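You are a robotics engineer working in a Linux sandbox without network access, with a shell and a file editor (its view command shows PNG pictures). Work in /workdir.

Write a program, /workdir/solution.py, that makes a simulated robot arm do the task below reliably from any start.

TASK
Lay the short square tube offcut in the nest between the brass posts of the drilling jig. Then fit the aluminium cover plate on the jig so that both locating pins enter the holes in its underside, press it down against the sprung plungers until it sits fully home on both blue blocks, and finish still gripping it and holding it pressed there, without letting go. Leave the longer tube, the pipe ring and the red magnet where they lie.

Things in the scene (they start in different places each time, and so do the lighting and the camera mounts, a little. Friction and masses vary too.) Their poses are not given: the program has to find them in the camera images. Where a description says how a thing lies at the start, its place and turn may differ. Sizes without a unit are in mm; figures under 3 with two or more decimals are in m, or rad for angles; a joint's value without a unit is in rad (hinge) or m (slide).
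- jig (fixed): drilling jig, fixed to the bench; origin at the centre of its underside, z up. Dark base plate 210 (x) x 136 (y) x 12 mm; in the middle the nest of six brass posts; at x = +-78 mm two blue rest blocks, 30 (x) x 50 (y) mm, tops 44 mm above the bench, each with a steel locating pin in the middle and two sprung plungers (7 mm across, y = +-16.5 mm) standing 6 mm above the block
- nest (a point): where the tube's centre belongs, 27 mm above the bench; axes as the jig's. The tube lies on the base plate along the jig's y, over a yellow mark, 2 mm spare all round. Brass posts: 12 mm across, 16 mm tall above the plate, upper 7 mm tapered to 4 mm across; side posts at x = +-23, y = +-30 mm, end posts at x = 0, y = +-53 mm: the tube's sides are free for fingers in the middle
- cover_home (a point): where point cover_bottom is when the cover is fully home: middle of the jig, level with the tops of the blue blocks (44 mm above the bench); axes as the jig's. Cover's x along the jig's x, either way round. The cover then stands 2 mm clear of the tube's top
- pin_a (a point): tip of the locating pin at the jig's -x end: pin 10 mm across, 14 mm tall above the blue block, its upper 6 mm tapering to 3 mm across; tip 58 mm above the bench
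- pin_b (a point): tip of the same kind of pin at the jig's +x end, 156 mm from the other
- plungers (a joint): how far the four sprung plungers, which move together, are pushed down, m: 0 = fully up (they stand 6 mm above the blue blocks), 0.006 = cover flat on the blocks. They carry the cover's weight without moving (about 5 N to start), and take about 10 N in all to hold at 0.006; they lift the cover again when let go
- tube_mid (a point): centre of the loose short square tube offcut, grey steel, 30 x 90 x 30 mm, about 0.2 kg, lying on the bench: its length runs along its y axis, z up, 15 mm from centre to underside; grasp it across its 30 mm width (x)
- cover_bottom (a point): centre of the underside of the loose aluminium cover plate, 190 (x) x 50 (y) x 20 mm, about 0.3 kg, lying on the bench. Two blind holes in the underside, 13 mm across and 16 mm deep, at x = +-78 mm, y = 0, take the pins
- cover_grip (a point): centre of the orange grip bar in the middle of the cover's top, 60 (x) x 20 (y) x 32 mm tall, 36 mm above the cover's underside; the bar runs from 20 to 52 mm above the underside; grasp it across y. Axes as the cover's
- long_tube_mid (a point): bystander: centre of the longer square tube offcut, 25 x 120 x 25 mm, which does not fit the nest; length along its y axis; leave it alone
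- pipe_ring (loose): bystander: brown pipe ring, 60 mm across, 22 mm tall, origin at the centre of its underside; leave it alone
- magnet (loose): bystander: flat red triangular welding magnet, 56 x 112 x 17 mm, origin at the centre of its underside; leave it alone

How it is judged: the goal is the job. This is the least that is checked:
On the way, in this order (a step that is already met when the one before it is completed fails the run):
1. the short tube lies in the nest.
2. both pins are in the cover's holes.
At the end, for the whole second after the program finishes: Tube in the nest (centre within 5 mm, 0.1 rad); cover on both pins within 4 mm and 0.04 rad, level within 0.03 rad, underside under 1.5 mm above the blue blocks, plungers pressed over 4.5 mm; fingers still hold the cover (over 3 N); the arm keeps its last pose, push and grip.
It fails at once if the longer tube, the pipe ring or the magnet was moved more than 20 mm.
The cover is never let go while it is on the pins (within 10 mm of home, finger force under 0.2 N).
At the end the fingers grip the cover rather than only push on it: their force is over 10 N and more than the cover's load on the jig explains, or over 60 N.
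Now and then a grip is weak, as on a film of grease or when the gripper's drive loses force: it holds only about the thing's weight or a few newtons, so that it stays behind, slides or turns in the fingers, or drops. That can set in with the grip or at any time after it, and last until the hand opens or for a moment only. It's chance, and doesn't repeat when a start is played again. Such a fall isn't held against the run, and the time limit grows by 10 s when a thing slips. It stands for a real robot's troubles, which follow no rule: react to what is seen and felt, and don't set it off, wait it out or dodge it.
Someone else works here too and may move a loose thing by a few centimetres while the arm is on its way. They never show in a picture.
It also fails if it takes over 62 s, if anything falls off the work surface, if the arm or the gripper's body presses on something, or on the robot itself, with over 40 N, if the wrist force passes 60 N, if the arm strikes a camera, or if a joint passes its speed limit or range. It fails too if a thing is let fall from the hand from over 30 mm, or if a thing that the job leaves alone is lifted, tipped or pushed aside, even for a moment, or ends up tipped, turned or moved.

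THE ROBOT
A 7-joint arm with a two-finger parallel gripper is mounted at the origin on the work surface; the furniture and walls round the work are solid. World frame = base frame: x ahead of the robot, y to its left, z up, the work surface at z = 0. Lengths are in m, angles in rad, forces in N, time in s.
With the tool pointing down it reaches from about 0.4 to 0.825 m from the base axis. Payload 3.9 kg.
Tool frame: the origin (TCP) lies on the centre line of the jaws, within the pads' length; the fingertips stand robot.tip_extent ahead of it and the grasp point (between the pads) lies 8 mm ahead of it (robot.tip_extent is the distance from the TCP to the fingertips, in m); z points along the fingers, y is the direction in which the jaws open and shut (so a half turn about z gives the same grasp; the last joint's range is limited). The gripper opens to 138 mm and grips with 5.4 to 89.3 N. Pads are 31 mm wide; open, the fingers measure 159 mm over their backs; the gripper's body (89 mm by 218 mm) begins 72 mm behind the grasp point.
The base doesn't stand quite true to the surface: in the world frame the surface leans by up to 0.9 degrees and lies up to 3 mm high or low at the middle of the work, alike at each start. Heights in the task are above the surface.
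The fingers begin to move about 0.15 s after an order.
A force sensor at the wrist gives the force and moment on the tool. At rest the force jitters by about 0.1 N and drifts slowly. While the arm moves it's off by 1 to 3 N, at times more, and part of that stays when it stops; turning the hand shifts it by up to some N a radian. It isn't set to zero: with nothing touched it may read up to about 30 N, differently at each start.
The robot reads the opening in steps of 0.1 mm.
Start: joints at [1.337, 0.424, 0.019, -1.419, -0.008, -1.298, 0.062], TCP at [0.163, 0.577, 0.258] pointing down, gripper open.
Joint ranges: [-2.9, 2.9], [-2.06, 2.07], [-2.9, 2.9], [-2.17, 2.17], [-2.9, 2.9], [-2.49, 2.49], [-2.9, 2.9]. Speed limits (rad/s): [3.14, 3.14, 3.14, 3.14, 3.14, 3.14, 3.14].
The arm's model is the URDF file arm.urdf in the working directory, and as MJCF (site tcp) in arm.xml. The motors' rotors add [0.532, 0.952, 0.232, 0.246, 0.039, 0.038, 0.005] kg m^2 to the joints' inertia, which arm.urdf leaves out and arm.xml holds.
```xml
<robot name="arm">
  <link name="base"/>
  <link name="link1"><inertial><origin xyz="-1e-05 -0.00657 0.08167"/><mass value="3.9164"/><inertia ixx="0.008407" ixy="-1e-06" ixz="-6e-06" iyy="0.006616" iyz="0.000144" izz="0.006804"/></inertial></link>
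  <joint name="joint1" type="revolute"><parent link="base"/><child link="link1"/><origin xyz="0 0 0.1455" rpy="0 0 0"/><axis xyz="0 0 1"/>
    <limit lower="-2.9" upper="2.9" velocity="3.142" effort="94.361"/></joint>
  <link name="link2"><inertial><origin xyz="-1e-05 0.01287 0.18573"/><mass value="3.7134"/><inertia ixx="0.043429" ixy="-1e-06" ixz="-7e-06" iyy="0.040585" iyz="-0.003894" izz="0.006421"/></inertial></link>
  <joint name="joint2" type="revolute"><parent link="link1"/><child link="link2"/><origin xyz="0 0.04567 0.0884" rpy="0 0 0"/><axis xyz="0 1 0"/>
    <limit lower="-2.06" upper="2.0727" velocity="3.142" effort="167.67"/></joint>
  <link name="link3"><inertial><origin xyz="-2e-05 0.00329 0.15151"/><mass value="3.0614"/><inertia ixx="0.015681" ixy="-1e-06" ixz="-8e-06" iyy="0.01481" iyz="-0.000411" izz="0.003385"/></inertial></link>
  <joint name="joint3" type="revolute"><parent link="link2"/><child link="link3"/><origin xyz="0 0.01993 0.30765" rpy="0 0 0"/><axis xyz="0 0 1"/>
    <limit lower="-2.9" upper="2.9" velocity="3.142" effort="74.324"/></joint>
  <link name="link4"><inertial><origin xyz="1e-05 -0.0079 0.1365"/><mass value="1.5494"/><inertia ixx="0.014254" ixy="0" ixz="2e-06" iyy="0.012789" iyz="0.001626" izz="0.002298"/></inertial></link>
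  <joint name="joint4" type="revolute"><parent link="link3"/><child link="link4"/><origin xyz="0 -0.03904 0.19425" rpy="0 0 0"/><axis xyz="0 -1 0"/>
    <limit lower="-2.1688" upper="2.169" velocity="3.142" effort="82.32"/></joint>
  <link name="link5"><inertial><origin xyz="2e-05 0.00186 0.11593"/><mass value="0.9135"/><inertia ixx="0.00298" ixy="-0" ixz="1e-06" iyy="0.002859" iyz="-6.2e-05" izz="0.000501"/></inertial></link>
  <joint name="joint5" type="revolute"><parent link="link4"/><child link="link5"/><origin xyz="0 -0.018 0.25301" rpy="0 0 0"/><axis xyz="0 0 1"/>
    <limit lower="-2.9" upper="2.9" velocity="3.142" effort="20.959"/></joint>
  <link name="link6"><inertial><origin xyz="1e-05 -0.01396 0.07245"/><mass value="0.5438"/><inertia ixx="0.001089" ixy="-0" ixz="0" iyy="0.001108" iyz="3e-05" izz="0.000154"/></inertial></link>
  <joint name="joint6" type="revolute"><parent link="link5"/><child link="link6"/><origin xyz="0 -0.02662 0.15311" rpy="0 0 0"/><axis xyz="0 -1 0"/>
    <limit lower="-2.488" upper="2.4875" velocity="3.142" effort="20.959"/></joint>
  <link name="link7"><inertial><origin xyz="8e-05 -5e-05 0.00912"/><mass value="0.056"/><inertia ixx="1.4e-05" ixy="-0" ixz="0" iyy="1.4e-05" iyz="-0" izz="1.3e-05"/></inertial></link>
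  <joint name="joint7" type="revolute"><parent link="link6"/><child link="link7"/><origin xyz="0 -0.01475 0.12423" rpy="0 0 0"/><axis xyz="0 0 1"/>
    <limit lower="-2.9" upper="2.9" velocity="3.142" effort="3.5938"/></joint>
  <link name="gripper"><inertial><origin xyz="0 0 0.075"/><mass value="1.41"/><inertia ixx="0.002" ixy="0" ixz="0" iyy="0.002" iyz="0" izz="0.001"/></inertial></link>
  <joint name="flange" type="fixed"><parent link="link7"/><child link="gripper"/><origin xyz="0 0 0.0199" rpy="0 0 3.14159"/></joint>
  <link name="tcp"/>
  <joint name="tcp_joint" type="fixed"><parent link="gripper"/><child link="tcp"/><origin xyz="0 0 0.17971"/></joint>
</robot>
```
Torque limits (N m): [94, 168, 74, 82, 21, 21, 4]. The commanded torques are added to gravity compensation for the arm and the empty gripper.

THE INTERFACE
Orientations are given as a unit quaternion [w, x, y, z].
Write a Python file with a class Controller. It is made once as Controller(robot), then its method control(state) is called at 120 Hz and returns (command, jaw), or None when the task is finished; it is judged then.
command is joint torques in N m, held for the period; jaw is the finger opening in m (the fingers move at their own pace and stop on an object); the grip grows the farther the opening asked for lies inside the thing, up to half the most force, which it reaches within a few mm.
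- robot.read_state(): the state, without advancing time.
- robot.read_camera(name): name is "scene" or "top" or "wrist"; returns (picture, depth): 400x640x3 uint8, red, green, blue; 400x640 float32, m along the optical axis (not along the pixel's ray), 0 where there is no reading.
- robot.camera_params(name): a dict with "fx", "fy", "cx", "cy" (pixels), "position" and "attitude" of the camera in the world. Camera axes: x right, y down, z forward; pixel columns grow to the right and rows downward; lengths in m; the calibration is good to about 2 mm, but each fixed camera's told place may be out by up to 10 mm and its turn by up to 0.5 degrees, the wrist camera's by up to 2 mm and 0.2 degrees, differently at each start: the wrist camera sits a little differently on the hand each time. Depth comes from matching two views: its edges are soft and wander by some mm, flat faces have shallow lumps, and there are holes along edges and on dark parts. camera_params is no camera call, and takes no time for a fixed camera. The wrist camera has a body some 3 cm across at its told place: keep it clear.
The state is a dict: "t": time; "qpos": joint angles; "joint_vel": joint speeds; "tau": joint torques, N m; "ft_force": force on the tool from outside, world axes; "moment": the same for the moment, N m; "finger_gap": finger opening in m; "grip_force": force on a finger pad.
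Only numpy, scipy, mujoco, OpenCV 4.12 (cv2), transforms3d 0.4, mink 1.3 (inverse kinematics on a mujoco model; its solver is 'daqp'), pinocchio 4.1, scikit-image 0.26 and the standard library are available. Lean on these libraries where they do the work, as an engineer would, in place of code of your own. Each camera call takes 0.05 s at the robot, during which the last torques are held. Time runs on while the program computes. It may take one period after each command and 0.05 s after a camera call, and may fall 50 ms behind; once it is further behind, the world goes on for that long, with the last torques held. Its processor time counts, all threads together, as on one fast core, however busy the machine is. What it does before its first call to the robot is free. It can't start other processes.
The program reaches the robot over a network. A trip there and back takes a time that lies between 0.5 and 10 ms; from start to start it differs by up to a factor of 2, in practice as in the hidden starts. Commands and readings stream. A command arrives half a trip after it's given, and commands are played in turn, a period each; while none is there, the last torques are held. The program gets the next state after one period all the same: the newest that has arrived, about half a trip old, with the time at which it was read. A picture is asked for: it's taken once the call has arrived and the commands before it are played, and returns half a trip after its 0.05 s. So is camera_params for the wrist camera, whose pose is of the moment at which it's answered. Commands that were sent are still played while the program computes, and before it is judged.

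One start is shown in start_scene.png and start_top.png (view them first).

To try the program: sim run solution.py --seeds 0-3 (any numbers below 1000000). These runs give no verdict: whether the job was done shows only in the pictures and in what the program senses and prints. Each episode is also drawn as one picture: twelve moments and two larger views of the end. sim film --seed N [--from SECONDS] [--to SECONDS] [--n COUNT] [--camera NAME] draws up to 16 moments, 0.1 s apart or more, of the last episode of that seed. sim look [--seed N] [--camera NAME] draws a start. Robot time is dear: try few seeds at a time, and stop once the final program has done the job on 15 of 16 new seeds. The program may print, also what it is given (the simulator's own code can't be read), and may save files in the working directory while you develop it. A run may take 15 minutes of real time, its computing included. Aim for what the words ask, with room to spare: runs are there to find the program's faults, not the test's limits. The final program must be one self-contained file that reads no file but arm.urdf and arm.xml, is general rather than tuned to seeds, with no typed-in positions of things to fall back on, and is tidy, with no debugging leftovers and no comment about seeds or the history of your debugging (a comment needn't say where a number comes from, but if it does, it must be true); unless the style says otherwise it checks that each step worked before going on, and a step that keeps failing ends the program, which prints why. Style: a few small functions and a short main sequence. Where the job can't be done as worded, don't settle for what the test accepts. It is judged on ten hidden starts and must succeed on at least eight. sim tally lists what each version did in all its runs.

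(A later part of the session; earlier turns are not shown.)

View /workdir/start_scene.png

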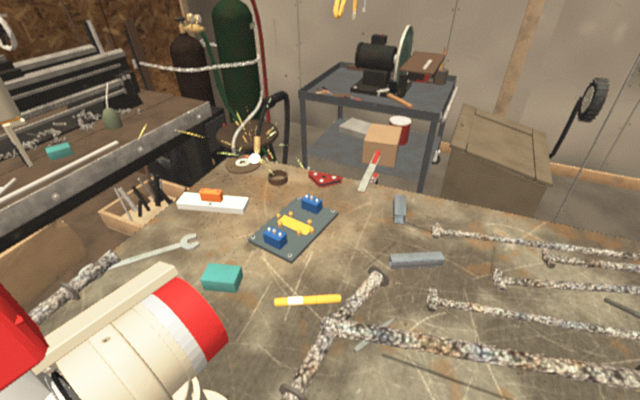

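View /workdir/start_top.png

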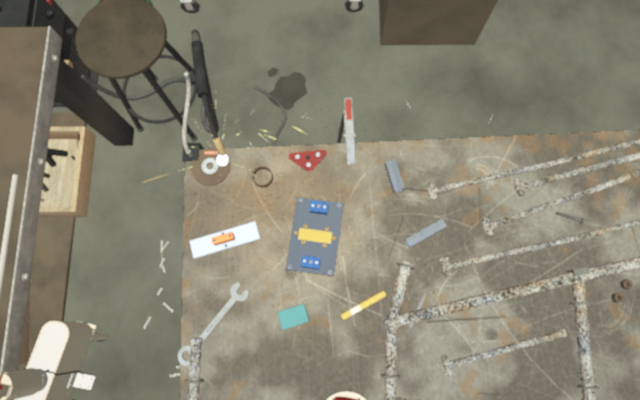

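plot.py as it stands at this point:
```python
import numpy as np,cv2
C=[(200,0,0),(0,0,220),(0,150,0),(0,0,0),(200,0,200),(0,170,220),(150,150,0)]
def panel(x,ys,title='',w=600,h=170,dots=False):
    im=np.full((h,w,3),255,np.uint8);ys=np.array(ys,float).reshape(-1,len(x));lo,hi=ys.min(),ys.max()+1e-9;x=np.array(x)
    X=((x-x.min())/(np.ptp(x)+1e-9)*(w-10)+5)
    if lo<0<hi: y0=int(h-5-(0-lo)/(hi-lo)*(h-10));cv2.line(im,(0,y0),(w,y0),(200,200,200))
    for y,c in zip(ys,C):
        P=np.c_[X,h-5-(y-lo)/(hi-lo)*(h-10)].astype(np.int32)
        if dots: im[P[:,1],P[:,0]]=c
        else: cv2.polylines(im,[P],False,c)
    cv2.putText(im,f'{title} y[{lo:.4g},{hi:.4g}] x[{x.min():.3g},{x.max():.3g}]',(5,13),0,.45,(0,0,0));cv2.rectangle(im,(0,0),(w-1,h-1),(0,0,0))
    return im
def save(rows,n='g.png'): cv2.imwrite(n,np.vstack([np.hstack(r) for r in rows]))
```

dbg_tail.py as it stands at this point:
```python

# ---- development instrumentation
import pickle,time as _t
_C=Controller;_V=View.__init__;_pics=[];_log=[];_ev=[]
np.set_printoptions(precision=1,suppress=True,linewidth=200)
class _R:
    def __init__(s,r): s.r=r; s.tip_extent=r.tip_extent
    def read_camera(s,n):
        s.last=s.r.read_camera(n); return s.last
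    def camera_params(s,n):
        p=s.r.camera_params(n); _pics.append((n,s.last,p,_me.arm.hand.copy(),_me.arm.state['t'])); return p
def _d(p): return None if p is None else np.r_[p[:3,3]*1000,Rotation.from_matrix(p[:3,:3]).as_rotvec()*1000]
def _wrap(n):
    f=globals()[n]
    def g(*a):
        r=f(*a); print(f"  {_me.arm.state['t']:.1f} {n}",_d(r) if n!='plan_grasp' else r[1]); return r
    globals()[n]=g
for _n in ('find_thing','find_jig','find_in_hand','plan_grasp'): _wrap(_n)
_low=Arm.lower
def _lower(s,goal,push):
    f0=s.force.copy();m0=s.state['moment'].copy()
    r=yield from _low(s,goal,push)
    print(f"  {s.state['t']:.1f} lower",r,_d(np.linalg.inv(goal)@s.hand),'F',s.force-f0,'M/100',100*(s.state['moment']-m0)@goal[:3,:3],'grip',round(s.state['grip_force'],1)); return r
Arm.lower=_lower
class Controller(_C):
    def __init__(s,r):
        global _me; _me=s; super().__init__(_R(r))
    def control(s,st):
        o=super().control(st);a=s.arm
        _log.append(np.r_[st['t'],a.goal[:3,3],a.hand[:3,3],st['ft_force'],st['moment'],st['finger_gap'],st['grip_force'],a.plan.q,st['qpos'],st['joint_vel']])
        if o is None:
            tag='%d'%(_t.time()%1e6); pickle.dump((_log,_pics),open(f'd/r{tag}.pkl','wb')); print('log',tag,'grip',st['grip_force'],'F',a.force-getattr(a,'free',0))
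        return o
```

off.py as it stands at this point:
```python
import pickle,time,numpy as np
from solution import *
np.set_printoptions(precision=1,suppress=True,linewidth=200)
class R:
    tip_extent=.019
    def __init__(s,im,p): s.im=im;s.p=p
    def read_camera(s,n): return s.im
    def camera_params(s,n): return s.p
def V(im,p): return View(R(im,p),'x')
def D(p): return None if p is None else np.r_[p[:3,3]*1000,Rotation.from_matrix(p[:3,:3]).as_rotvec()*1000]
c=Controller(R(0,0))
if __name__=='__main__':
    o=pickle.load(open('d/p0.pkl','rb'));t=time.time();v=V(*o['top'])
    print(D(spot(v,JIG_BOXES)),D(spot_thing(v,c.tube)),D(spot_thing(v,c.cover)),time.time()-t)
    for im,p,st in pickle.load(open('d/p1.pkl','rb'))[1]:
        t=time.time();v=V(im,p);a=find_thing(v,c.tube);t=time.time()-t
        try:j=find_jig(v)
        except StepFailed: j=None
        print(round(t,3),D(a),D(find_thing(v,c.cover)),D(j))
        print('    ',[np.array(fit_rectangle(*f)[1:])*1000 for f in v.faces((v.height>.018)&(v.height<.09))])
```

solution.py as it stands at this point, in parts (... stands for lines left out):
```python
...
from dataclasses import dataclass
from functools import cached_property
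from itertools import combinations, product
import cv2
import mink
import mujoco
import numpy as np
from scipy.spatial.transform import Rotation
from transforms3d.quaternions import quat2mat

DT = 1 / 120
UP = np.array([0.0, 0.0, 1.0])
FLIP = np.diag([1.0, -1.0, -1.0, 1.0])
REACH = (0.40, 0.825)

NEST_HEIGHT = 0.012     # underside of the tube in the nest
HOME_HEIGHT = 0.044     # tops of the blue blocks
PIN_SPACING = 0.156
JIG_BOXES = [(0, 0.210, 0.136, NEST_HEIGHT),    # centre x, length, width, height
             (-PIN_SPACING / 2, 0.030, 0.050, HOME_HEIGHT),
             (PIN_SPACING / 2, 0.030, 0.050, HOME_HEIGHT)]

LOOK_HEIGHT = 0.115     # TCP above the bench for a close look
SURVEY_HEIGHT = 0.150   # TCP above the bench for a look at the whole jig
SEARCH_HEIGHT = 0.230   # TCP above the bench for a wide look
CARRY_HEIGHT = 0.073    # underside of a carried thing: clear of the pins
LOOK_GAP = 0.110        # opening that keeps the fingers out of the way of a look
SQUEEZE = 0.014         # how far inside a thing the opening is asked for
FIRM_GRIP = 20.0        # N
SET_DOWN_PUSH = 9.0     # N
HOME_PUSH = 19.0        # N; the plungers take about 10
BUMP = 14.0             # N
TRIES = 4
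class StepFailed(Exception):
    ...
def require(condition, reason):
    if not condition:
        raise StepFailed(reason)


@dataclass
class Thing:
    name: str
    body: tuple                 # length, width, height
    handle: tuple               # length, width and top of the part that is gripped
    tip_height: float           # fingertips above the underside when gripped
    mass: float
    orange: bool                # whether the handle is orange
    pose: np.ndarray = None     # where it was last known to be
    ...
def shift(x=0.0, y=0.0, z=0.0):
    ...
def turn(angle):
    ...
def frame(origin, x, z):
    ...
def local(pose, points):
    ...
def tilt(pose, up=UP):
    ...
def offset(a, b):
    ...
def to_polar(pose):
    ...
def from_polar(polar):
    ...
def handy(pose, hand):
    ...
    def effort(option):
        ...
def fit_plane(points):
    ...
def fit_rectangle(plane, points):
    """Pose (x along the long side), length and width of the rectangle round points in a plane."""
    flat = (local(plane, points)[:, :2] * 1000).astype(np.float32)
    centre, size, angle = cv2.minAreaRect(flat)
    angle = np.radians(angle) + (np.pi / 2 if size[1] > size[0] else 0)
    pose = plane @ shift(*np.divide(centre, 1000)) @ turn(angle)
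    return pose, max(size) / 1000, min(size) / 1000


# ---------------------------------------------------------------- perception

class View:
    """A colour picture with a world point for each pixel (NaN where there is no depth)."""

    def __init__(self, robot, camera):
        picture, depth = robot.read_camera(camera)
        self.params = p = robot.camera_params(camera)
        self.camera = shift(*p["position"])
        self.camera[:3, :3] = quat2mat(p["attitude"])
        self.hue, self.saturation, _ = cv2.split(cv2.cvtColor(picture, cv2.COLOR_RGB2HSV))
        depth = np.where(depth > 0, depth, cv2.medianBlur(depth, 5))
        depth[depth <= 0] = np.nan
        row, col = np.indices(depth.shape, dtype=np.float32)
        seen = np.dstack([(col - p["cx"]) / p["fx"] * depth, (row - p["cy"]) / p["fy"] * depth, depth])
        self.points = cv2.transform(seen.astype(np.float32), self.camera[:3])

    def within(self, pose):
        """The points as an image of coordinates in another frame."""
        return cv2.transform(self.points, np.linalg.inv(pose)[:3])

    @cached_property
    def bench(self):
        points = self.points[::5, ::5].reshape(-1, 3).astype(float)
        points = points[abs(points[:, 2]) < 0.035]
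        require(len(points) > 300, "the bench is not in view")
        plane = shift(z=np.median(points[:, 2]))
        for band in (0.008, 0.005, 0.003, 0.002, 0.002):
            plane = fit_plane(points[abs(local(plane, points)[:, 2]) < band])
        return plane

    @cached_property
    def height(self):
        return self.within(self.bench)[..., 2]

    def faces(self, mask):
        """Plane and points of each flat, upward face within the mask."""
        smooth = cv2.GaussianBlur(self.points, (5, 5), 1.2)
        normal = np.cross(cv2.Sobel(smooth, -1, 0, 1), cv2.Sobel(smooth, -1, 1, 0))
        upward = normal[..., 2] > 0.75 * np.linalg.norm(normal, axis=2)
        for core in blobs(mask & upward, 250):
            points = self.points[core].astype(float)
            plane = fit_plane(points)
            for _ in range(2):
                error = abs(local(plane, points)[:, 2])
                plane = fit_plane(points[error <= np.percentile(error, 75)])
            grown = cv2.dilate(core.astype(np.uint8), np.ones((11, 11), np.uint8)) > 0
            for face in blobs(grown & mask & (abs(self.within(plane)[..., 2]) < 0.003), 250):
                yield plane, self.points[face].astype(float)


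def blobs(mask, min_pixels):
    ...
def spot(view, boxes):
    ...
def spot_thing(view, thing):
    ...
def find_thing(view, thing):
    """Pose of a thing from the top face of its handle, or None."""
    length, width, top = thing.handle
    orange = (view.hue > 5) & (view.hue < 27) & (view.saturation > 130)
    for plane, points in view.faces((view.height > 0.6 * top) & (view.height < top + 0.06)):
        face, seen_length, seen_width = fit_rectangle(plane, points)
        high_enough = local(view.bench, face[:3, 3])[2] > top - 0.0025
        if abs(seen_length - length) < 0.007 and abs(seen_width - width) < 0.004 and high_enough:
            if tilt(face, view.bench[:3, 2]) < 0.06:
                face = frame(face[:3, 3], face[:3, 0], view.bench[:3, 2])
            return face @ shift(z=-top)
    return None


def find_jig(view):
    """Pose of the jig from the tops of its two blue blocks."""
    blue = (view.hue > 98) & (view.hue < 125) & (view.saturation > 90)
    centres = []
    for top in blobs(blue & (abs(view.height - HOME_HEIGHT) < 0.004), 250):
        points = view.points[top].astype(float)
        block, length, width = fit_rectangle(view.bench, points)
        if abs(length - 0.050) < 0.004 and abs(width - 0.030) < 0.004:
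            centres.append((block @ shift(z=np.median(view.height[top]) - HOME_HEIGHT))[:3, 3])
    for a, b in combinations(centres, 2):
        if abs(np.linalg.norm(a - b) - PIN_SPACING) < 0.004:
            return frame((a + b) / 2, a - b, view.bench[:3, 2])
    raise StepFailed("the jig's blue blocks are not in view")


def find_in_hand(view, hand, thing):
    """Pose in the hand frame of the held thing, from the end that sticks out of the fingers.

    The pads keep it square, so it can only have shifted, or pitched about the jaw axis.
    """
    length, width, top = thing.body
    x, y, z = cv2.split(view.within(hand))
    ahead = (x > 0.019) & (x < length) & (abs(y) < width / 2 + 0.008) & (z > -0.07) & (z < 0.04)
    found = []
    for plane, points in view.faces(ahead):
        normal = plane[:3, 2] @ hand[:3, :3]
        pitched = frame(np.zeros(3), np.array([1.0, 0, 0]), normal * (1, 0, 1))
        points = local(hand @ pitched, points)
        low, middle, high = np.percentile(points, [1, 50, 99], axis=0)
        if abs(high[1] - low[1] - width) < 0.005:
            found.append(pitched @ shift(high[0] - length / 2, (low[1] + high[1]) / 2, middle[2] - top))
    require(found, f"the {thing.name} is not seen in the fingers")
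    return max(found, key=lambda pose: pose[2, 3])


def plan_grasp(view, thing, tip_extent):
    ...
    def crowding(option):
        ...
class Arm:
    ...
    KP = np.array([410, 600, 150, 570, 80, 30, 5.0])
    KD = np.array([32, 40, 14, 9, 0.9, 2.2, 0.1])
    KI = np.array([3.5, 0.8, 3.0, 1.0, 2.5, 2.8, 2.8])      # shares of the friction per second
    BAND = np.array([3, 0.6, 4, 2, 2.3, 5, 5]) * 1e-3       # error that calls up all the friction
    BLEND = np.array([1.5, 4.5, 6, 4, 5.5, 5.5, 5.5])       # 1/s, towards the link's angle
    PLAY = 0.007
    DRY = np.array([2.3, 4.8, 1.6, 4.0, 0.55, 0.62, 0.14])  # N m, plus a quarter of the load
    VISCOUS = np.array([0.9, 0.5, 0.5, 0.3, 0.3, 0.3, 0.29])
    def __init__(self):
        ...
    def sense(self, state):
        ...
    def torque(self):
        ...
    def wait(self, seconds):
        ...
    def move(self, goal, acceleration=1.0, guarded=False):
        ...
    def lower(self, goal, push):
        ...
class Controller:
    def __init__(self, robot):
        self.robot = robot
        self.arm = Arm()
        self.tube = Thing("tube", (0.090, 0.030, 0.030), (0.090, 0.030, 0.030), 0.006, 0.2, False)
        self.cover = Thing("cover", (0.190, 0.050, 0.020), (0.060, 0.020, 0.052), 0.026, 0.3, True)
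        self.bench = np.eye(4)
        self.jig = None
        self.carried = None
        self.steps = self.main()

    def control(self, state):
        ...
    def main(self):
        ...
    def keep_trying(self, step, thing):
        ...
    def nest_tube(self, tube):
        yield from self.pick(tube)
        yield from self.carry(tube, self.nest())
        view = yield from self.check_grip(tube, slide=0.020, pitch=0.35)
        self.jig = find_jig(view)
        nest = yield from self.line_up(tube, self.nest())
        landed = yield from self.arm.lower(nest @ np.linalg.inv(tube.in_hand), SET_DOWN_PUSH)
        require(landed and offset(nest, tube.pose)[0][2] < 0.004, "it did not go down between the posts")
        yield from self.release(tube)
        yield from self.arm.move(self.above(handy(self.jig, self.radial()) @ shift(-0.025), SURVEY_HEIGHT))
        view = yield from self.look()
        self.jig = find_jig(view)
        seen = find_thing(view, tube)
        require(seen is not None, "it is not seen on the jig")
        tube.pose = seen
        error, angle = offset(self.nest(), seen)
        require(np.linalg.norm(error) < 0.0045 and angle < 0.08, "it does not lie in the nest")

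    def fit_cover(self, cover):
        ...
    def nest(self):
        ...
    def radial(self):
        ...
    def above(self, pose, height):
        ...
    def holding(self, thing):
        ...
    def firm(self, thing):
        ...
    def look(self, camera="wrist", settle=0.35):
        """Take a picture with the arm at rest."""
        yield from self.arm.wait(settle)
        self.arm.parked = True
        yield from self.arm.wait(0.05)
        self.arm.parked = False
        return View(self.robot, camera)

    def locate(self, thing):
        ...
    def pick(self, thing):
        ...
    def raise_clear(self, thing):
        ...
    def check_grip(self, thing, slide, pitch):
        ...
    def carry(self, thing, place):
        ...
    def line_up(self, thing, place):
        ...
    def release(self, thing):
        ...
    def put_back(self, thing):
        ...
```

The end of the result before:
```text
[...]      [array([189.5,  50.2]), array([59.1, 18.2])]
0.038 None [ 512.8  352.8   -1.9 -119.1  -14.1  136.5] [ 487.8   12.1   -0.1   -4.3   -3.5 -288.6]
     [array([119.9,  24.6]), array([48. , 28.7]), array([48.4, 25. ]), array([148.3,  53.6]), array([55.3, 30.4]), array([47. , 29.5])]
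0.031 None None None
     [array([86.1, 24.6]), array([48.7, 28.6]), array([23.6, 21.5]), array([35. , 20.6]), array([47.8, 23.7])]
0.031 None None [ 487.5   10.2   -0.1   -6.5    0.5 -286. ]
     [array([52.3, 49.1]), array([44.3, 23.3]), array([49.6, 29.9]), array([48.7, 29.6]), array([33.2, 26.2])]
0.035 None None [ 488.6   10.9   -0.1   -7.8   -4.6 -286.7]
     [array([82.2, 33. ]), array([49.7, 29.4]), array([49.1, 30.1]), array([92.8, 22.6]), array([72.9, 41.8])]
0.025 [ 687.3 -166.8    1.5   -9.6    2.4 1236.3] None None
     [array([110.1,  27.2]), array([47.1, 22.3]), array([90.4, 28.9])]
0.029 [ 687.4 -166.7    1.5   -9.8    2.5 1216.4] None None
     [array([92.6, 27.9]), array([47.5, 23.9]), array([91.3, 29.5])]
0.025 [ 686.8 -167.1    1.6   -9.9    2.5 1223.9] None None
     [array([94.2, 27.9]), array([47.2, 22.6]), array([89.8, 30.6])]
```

```bash
cd /workdir; python - <<'E'
s=open('solution.py').read()
def rep(a,b):
    global s
    assert s.count(a)==1,a
    s=s.replace(a,b)
rep("    orange: bool                # whether the handle is orange\n","")
rep(", 0.2, False)",", 0.2)");rep(", 0.3, True)",", 0.3)")
rep('"""Plane and points of each flat, upward face within the mask."""','"""Plane and pixels of each flat, upward face within the mask."""')
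rep("yield plane, self.points[face].astype(float)","yield plane, face")
a=s.index("    orange = (view.hue");b=s.index("def find_jig")
s=s[:a]+'''    hand = np.pad(view.height[1:-1, 1:-1] > 0.09, 1, constant_values=True)
    cut_off = cv2.dilate(hand.astype(np.uint8), np.ones((9, 9), np.uint8)) > 0
    found = []
    for plane, pixels in view.faces((view.height > 0.6 * top) & (view.height < top + 0.06)):
        face, seen_length, seen_width = fit_rectangle(plane, view.points[pixels])
        raised = local(view.bench, face[:3, 3])[2] - top
        if (abs(seen_length - length) < 0.007 and abs(seen_width - width) < 0.004
                and raised > -0.0025 and not (raised < -0.001 and cut_off[pixels].any())):
            if raised < 0.0025 or tilt(face, view.bench[:3, 2]) < 0.06:
                face = frame(face[:3, 3], face[:3, 0], view.bench[:3, 2])
            found.append(face @ shift(z=-top))
    return min(found, key=lambda pose: np.linalg.norm(offset(thing.pose, pose)[0]), default=None)


'''+s[b:]
rep('''    hand = np.pad(view.height[1:-1, 1:-1] > 0.09, 1, constant_values=True)
    cut_off = cv2.dilate(hand.astype(np.uint8), np.ones((9, 9), np.uint8)) > 0
''','')
rep("not (raised < -0.001 and cut_off[pixels].any())","not (pixels & view.fringe).any()")
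rep('''        depth[depth <= 0] = np.nan
''','''        depth[depth <= 0] = np.nan
        self.depth = depth
''')
rep('''    def faces(self''','''    @cached_property
    def fringe(self):
        """Pixels next to the picture's edge or to the gripper, where a thing may be cut off."""
        hidden = np.pad(self.depth[1:-1, 1:-1] < GRIPPER_DEPTH, 1, constant_values=True)
        return cv2.dilate(hidden.astype(np.uint8), np.ones((9, 9), np.uint8)) > 0

    def faces(self''')
rep("REACH = (0.40, 0.825)\n","REACH = (0.40, 0.825)\nGRIPPER_DEPTH = 0.19    # the wrist camera sees the gripper nearer than this\n")
rep('''    for plane, points in view.faces(ahead):''','''    for plane, pixels in view.faces(ahead):''')
rep("points = local(hand @ pitched, points)","points = local(hand @ pitched, view.points[pixels])")
rep("        return View(self.robot, camera)\n","        view = View(self.robot, camera)\n        self.arm.sense(self.robot.read_state())\n        return view\n")
rep("yield from self.carry(tube, self.nest())\n","yield from self.carry(tube, handy(self.nest(), self.arm.goal) @ shift(-0.03))\n")
open('solution.py','w').write(s)
E
cat > go.sh <<'E'
cat solution.py dbg_tail.py > dbg.py; sim run dbg.py --seeds $1
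E
OMP_NUM_THREADS=1 python off.py 2>&1 | head -3; sed -i '/print(.    .,\[np/d' off.py; sh go.sh 0
```

```text
[ 496.    11.     0.     0.     0.  2792.5] [ 692.  -169.     0.     0.     0.  1221.7] [524.  359.    0.    0.    0.  174.5] 0.5179934501647949
Traceback (most recent call last):
  File "/workdir/off.py", line 19, in <module>
seed 0: stopped at 0.45 s: the program stopped with an error, or used up its computing time (0.45 s)
  peaks (forces smoothed over 0.04 s; joint_speed as a share of its limit): {'wrist_N': 4.64, 'joint_speed': 0.03}
  printed:
    Traceback (most recent call last):
      File "/workdir/dbg.py", line 628, in control
        o=super().control(st);a=s.arm
      File "/workdir/dbg.py", line 427, in control
        next(self.steps)
        ~~~~^^^^^^^^^^^^
      File "/workdir/dbg.py", line 436, in main
        self.overview = yield from self.look("top")
                        ^^^^^^^^^^^^^^^^^^^^^^^^^^^
      File "/workdir/dbg.py", line 511, in look
        self.arm.sense(self.robot.read_state())
                       ^^^^^^^^^^^^^^^^^^^^^
    AttributeError: '_R' object has no attribute 'read_state'
1 run
```

```bash
cd /workdir; sed -i 's/s.tip_extent=r.tip_extent$/s.tip_extent=r.tip_extent; s.read_state=r.read_state/' dbg_tail.py; sed -i 's/^c=Controller(R(0,0))/c=Controller(R(0,0));c.tube.pose=c.cover.pose=np.eye(4)/' off.py;  OMP_NUM_THREADS=1 python off.py && sh go.sh 0
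```

```text
[ 496.    11.     0.     0.     0.  2792.5] [ 692.  -169.     0.     0.     0.  1221.7] [524.  359.    0.    0.    0.  174.5] 0.48326945304870605
0.028 None [512.9 355.4  -2.5  -4.9  -1.1 135.4] None
0.019 None [512.7 355.1  -2.4  -4.9  -1.3 140.7] None
0.029 None None [ 487.8   12.1   -0.1   -4.3   -3.5 -288.6]
0.024 None None None
0.024 None None [ 487.5   10.2   -0.1   -6.5    0.5 -286. ]
0.025 None None [ 488.6   10.9   -0.1   -7.8   -4.6 -286.7]
0.021 [ 687.3 -166.8    1.5   -9.6    2.4 1236.3] None None
0.023 [ 687.4 -166.7    1.5   -9.8    2.5 1216.4] None None
0.025 [ 686.8 -167.1    1.6   -9.9    2.5 1223.9] None None
seed 0: ran (27.4 s, 0.57 s of it while the program computed)
  peaks (forces smoothed over 0.04 s; joint_speed as a share of its limit): {'wrist_N': 34.24, 'joint_speed': 0.68}
  printed:
      3.7 find_thing [ 685.3 -169.4    1.6   -4.7    5.2 1219.9]
      3.7 plan_grasp 0.062
      7.2 find_in_hand [  0.4   0.2 -24.5   0.   -1.2   0. ]
      8.8 find_in_hand [  0.3   0.3 -24.3   0.    1.3   0. ]
      8.8 find_jig [ 487.8   10.3    0.    -6.1    0.1 -285.9]
      12.1 lower True [ 0.6 -0.6  0.1 -0.1 -0.5  0.8] F [ 0.3  0.3 10.3] M/100 [0.1 0.9 1. ] grip 44.6
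      15.1 find_jig [ 487.6   11.    -0.    -4.7   -2.8 -285.4]
      15.1 find_thing [ 489.    13.2   12.1   -5.6    1.4 1281.6]
      16.8 find_thing [512.4 356.1  -2.4  -4.5  -0.6 142.2]
      16.8 plan_grasp 0.052000000000000005
      20.2 find_in_hand [ -2.7  -0.  -44.6   0.    0.9   0. ]
      22.1 find_in_hand [ -2.7  -0.1 -44.5   0.    0.4   0. ]
      25.9 lower True [-0.3  0.3  0.   0.3  2.7 -4.1] F [-3.   0.8 20.6] M/100 [-12.7  32.9 -13. ] grip 44.6
      26.1 find_in_hand [ -2.1  -0.1 -44.4   0.   -2.2   0. ]
    Done: the tube is in the nest and the cover is held pressed home.
    log 224309 grip 44.6321564912796 F [-3.1  0.8 20.6]
seed 0 drawn, picture: /workdir/pics/film_4_0.png
1 run
```

View /workdir/pics/film_4_0.png

```bash
cd /workdir; cat > show.py <<'E'
import pickle,sys,numpy as np,cv2
from plot import *
log,pics=pickle.load(open(f'd/r{sys.argv[1]}.pkl','rb'));L=np.array(log);t=L[:,0]
k=(t>float(sys.argv[2]))&(t<float(sys.argv[3])) if len(sys.argv)>2 else t>-1
L=L[k];t=t[k]
save([[panel(t,y,n,w=1600,h=190)] for y,n in[((L[:,4:7]-L[:,1:4]).T*1000,'err'),([L[:,6],L[:,3]],'z'),(L[:,7:10].T,'F'),(L[:,10:13].T,'M'),(L[:,13],'gap'),(L[:,14],'grip'),(L[:,29:35].T,'v')]])
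ims=[]
for n,(im,z),p,h,tt in pics:
    im=im[...,::-1].copy();cv2.putText(im,f'{tt:.1f}',(5,25),0,.8,(255,255,255),2);ims.append(im)
while len(ims)%3: ims.append(ims[0]*0)
cv2.imwrite('m.png',np.vstack([np.hstack(ims[i:i+3]) for i in range(0,len(ims),3)]))
E
python show.py 224309
```

View /workdir/g.png

View /workdir/m.png

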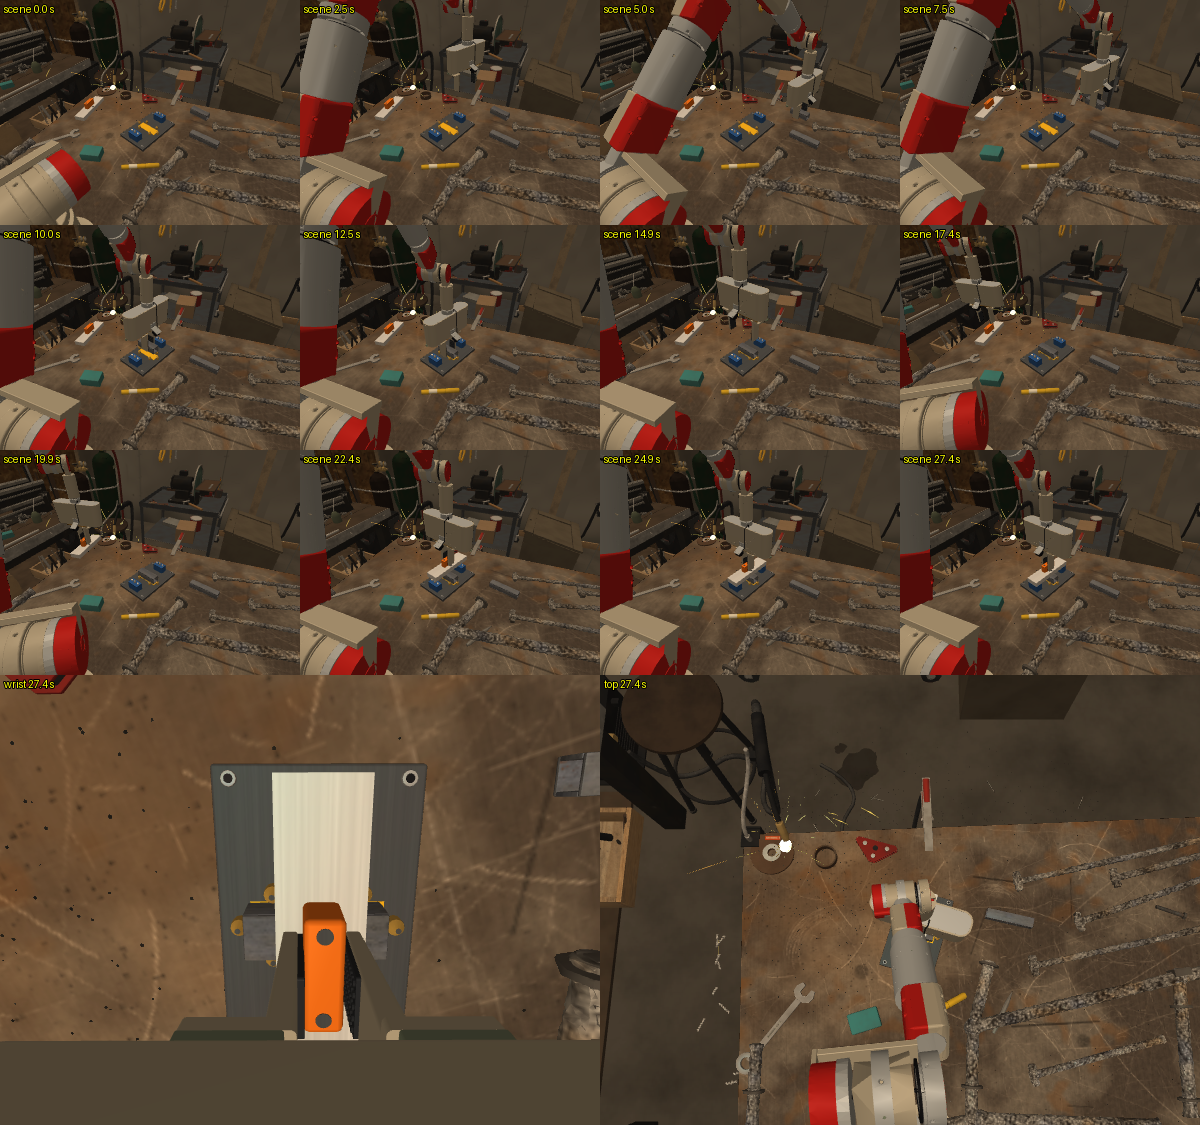

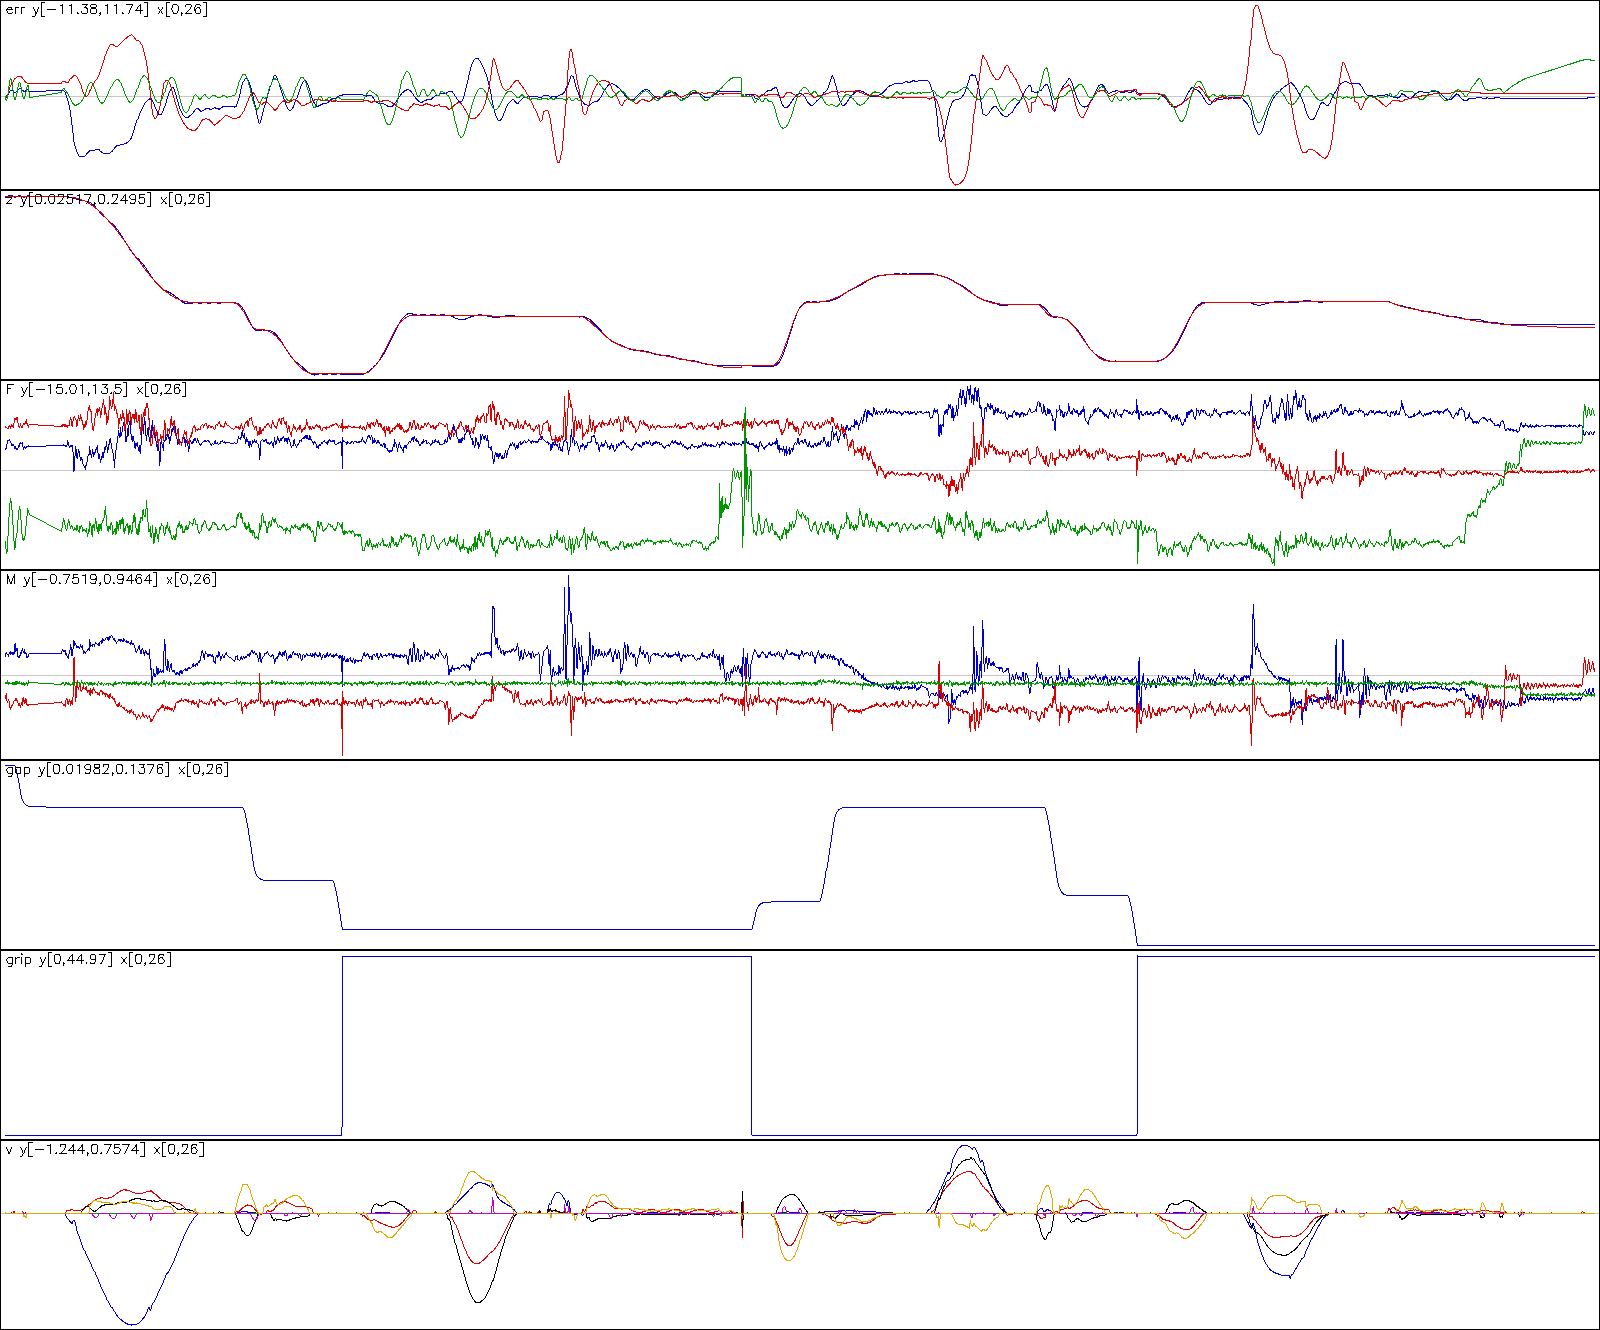

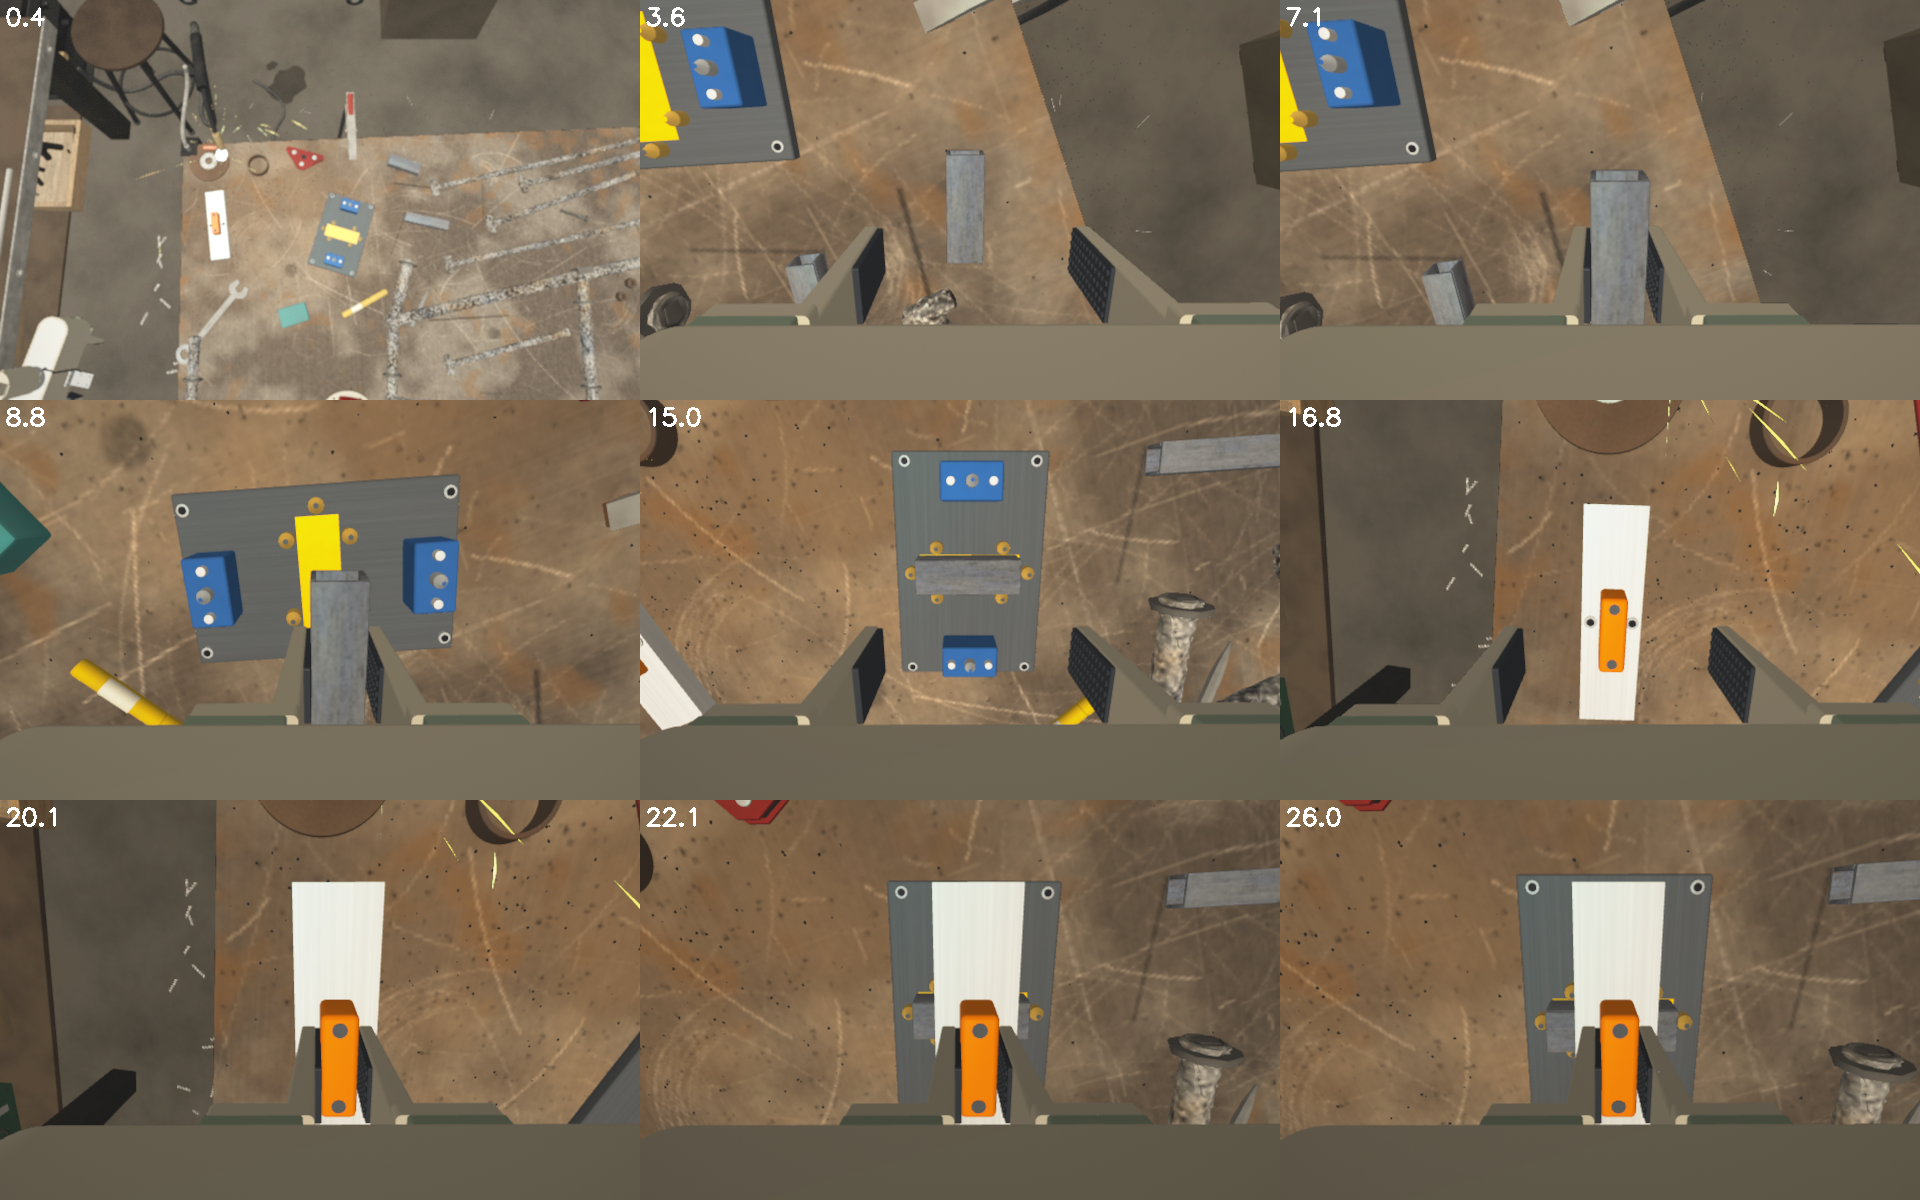

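```bash
cd /workdir; cat > off2.py <<'E'
import sys
from off import *
def onplane(v,mask,pose):
    r,cc=np.nonzero(mask);p=v.params;d=np.c_[(cc-p['cx'])/p['fx'],(r-p['cy'])/p['fy'],r*0+1]@v.camera[:3,:3].T
    o=local(pose,v.camera[:3,3]);d=d@pose[:3,:3];return o-d*(o[2]/d[:,2:])
for tag in sys.argv[1:]:
  log,pics=pickle.load(open(f'd/r{tag}.pkl','rb'));jig=None
  for n,im,p,h,t in pics[1:]:
    v=V(im,p);hsv=cv2.cvtColor(im[0],cv2.COLOR_RGB2HSV)
    try:
        jig=find_jig(v);T=jig@shift(z=.044)
        w=(hsv[...,2]>190)&(hsv[...,1]<70)&(abs(v.height-.049)<.004)
        P=[onplane(v,b,jig@shift(z=.05)).mean(0)[:2]*1000 for b in blobs(w,15)];P=[q for q in P if abs(abs(q[0])-78)<5 and abs(abs(q[1])-16.5)<4];print(t,'plungers',np.array(P).ravel())
    except StepFailed: pass
    s=find_thing(v,c.cover)
    if s is not None:
        T=s@shift(z=.02);w=(hsv[...,2]>170)&(hsv[...,1]<60)&(abs(v.within(T)[...,0])<.11)&(abs(v.within(T)[...,1])<.04);P=onplane(v,max(blobs(w,300),key=np.sum),T);print(t,'cover lying',P.min(0)*1000,P.max(0)*1000)
    try:
        s=h@find_in_hand(v,h,c.cover);T=s@shift(z=.02);w=(hsv[...,2]>170)&(hsv[...,1]<60)&(abs(v.within(T)[...,1])<.04);P=onplane(v,max(blobs(w,300),key=np.sum),T);print(t,'cover held',P.min(0)*1000,P.max(0)*1000,'vs jig',local(jig,s[:3,3])*1000)
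    except StepFailed: pass
E
python off2.py 224309
```

```text
8.8 plungers [ 78.1  16.2 -77.9  16.3  78.  -16.7 -78.  -16.7]
15.0 plungers [ 77.6  16.3  77.5 -16.9 -78.4  17.  -78.6 -16.4]
16.7917 cover lying [-96.8 -25.9  -0. ] [94.3 25.   0. ]
20.1167 cover held [ -2.8 -25.4  -0. ] [96.  25.2  0. ] vs jig [-75.8 336.7  72.7]
22.0667 cover held [ -2.8 -25.2  -0. ] [96.  25.2  0. ] vs jig [ 2.1 -0.3 71.9]
26.0 cover held [ -3.3 -25.3  -0. ] [95.5 25.1  0. ] vs jig [ 0.2  0.3 44.2]
```

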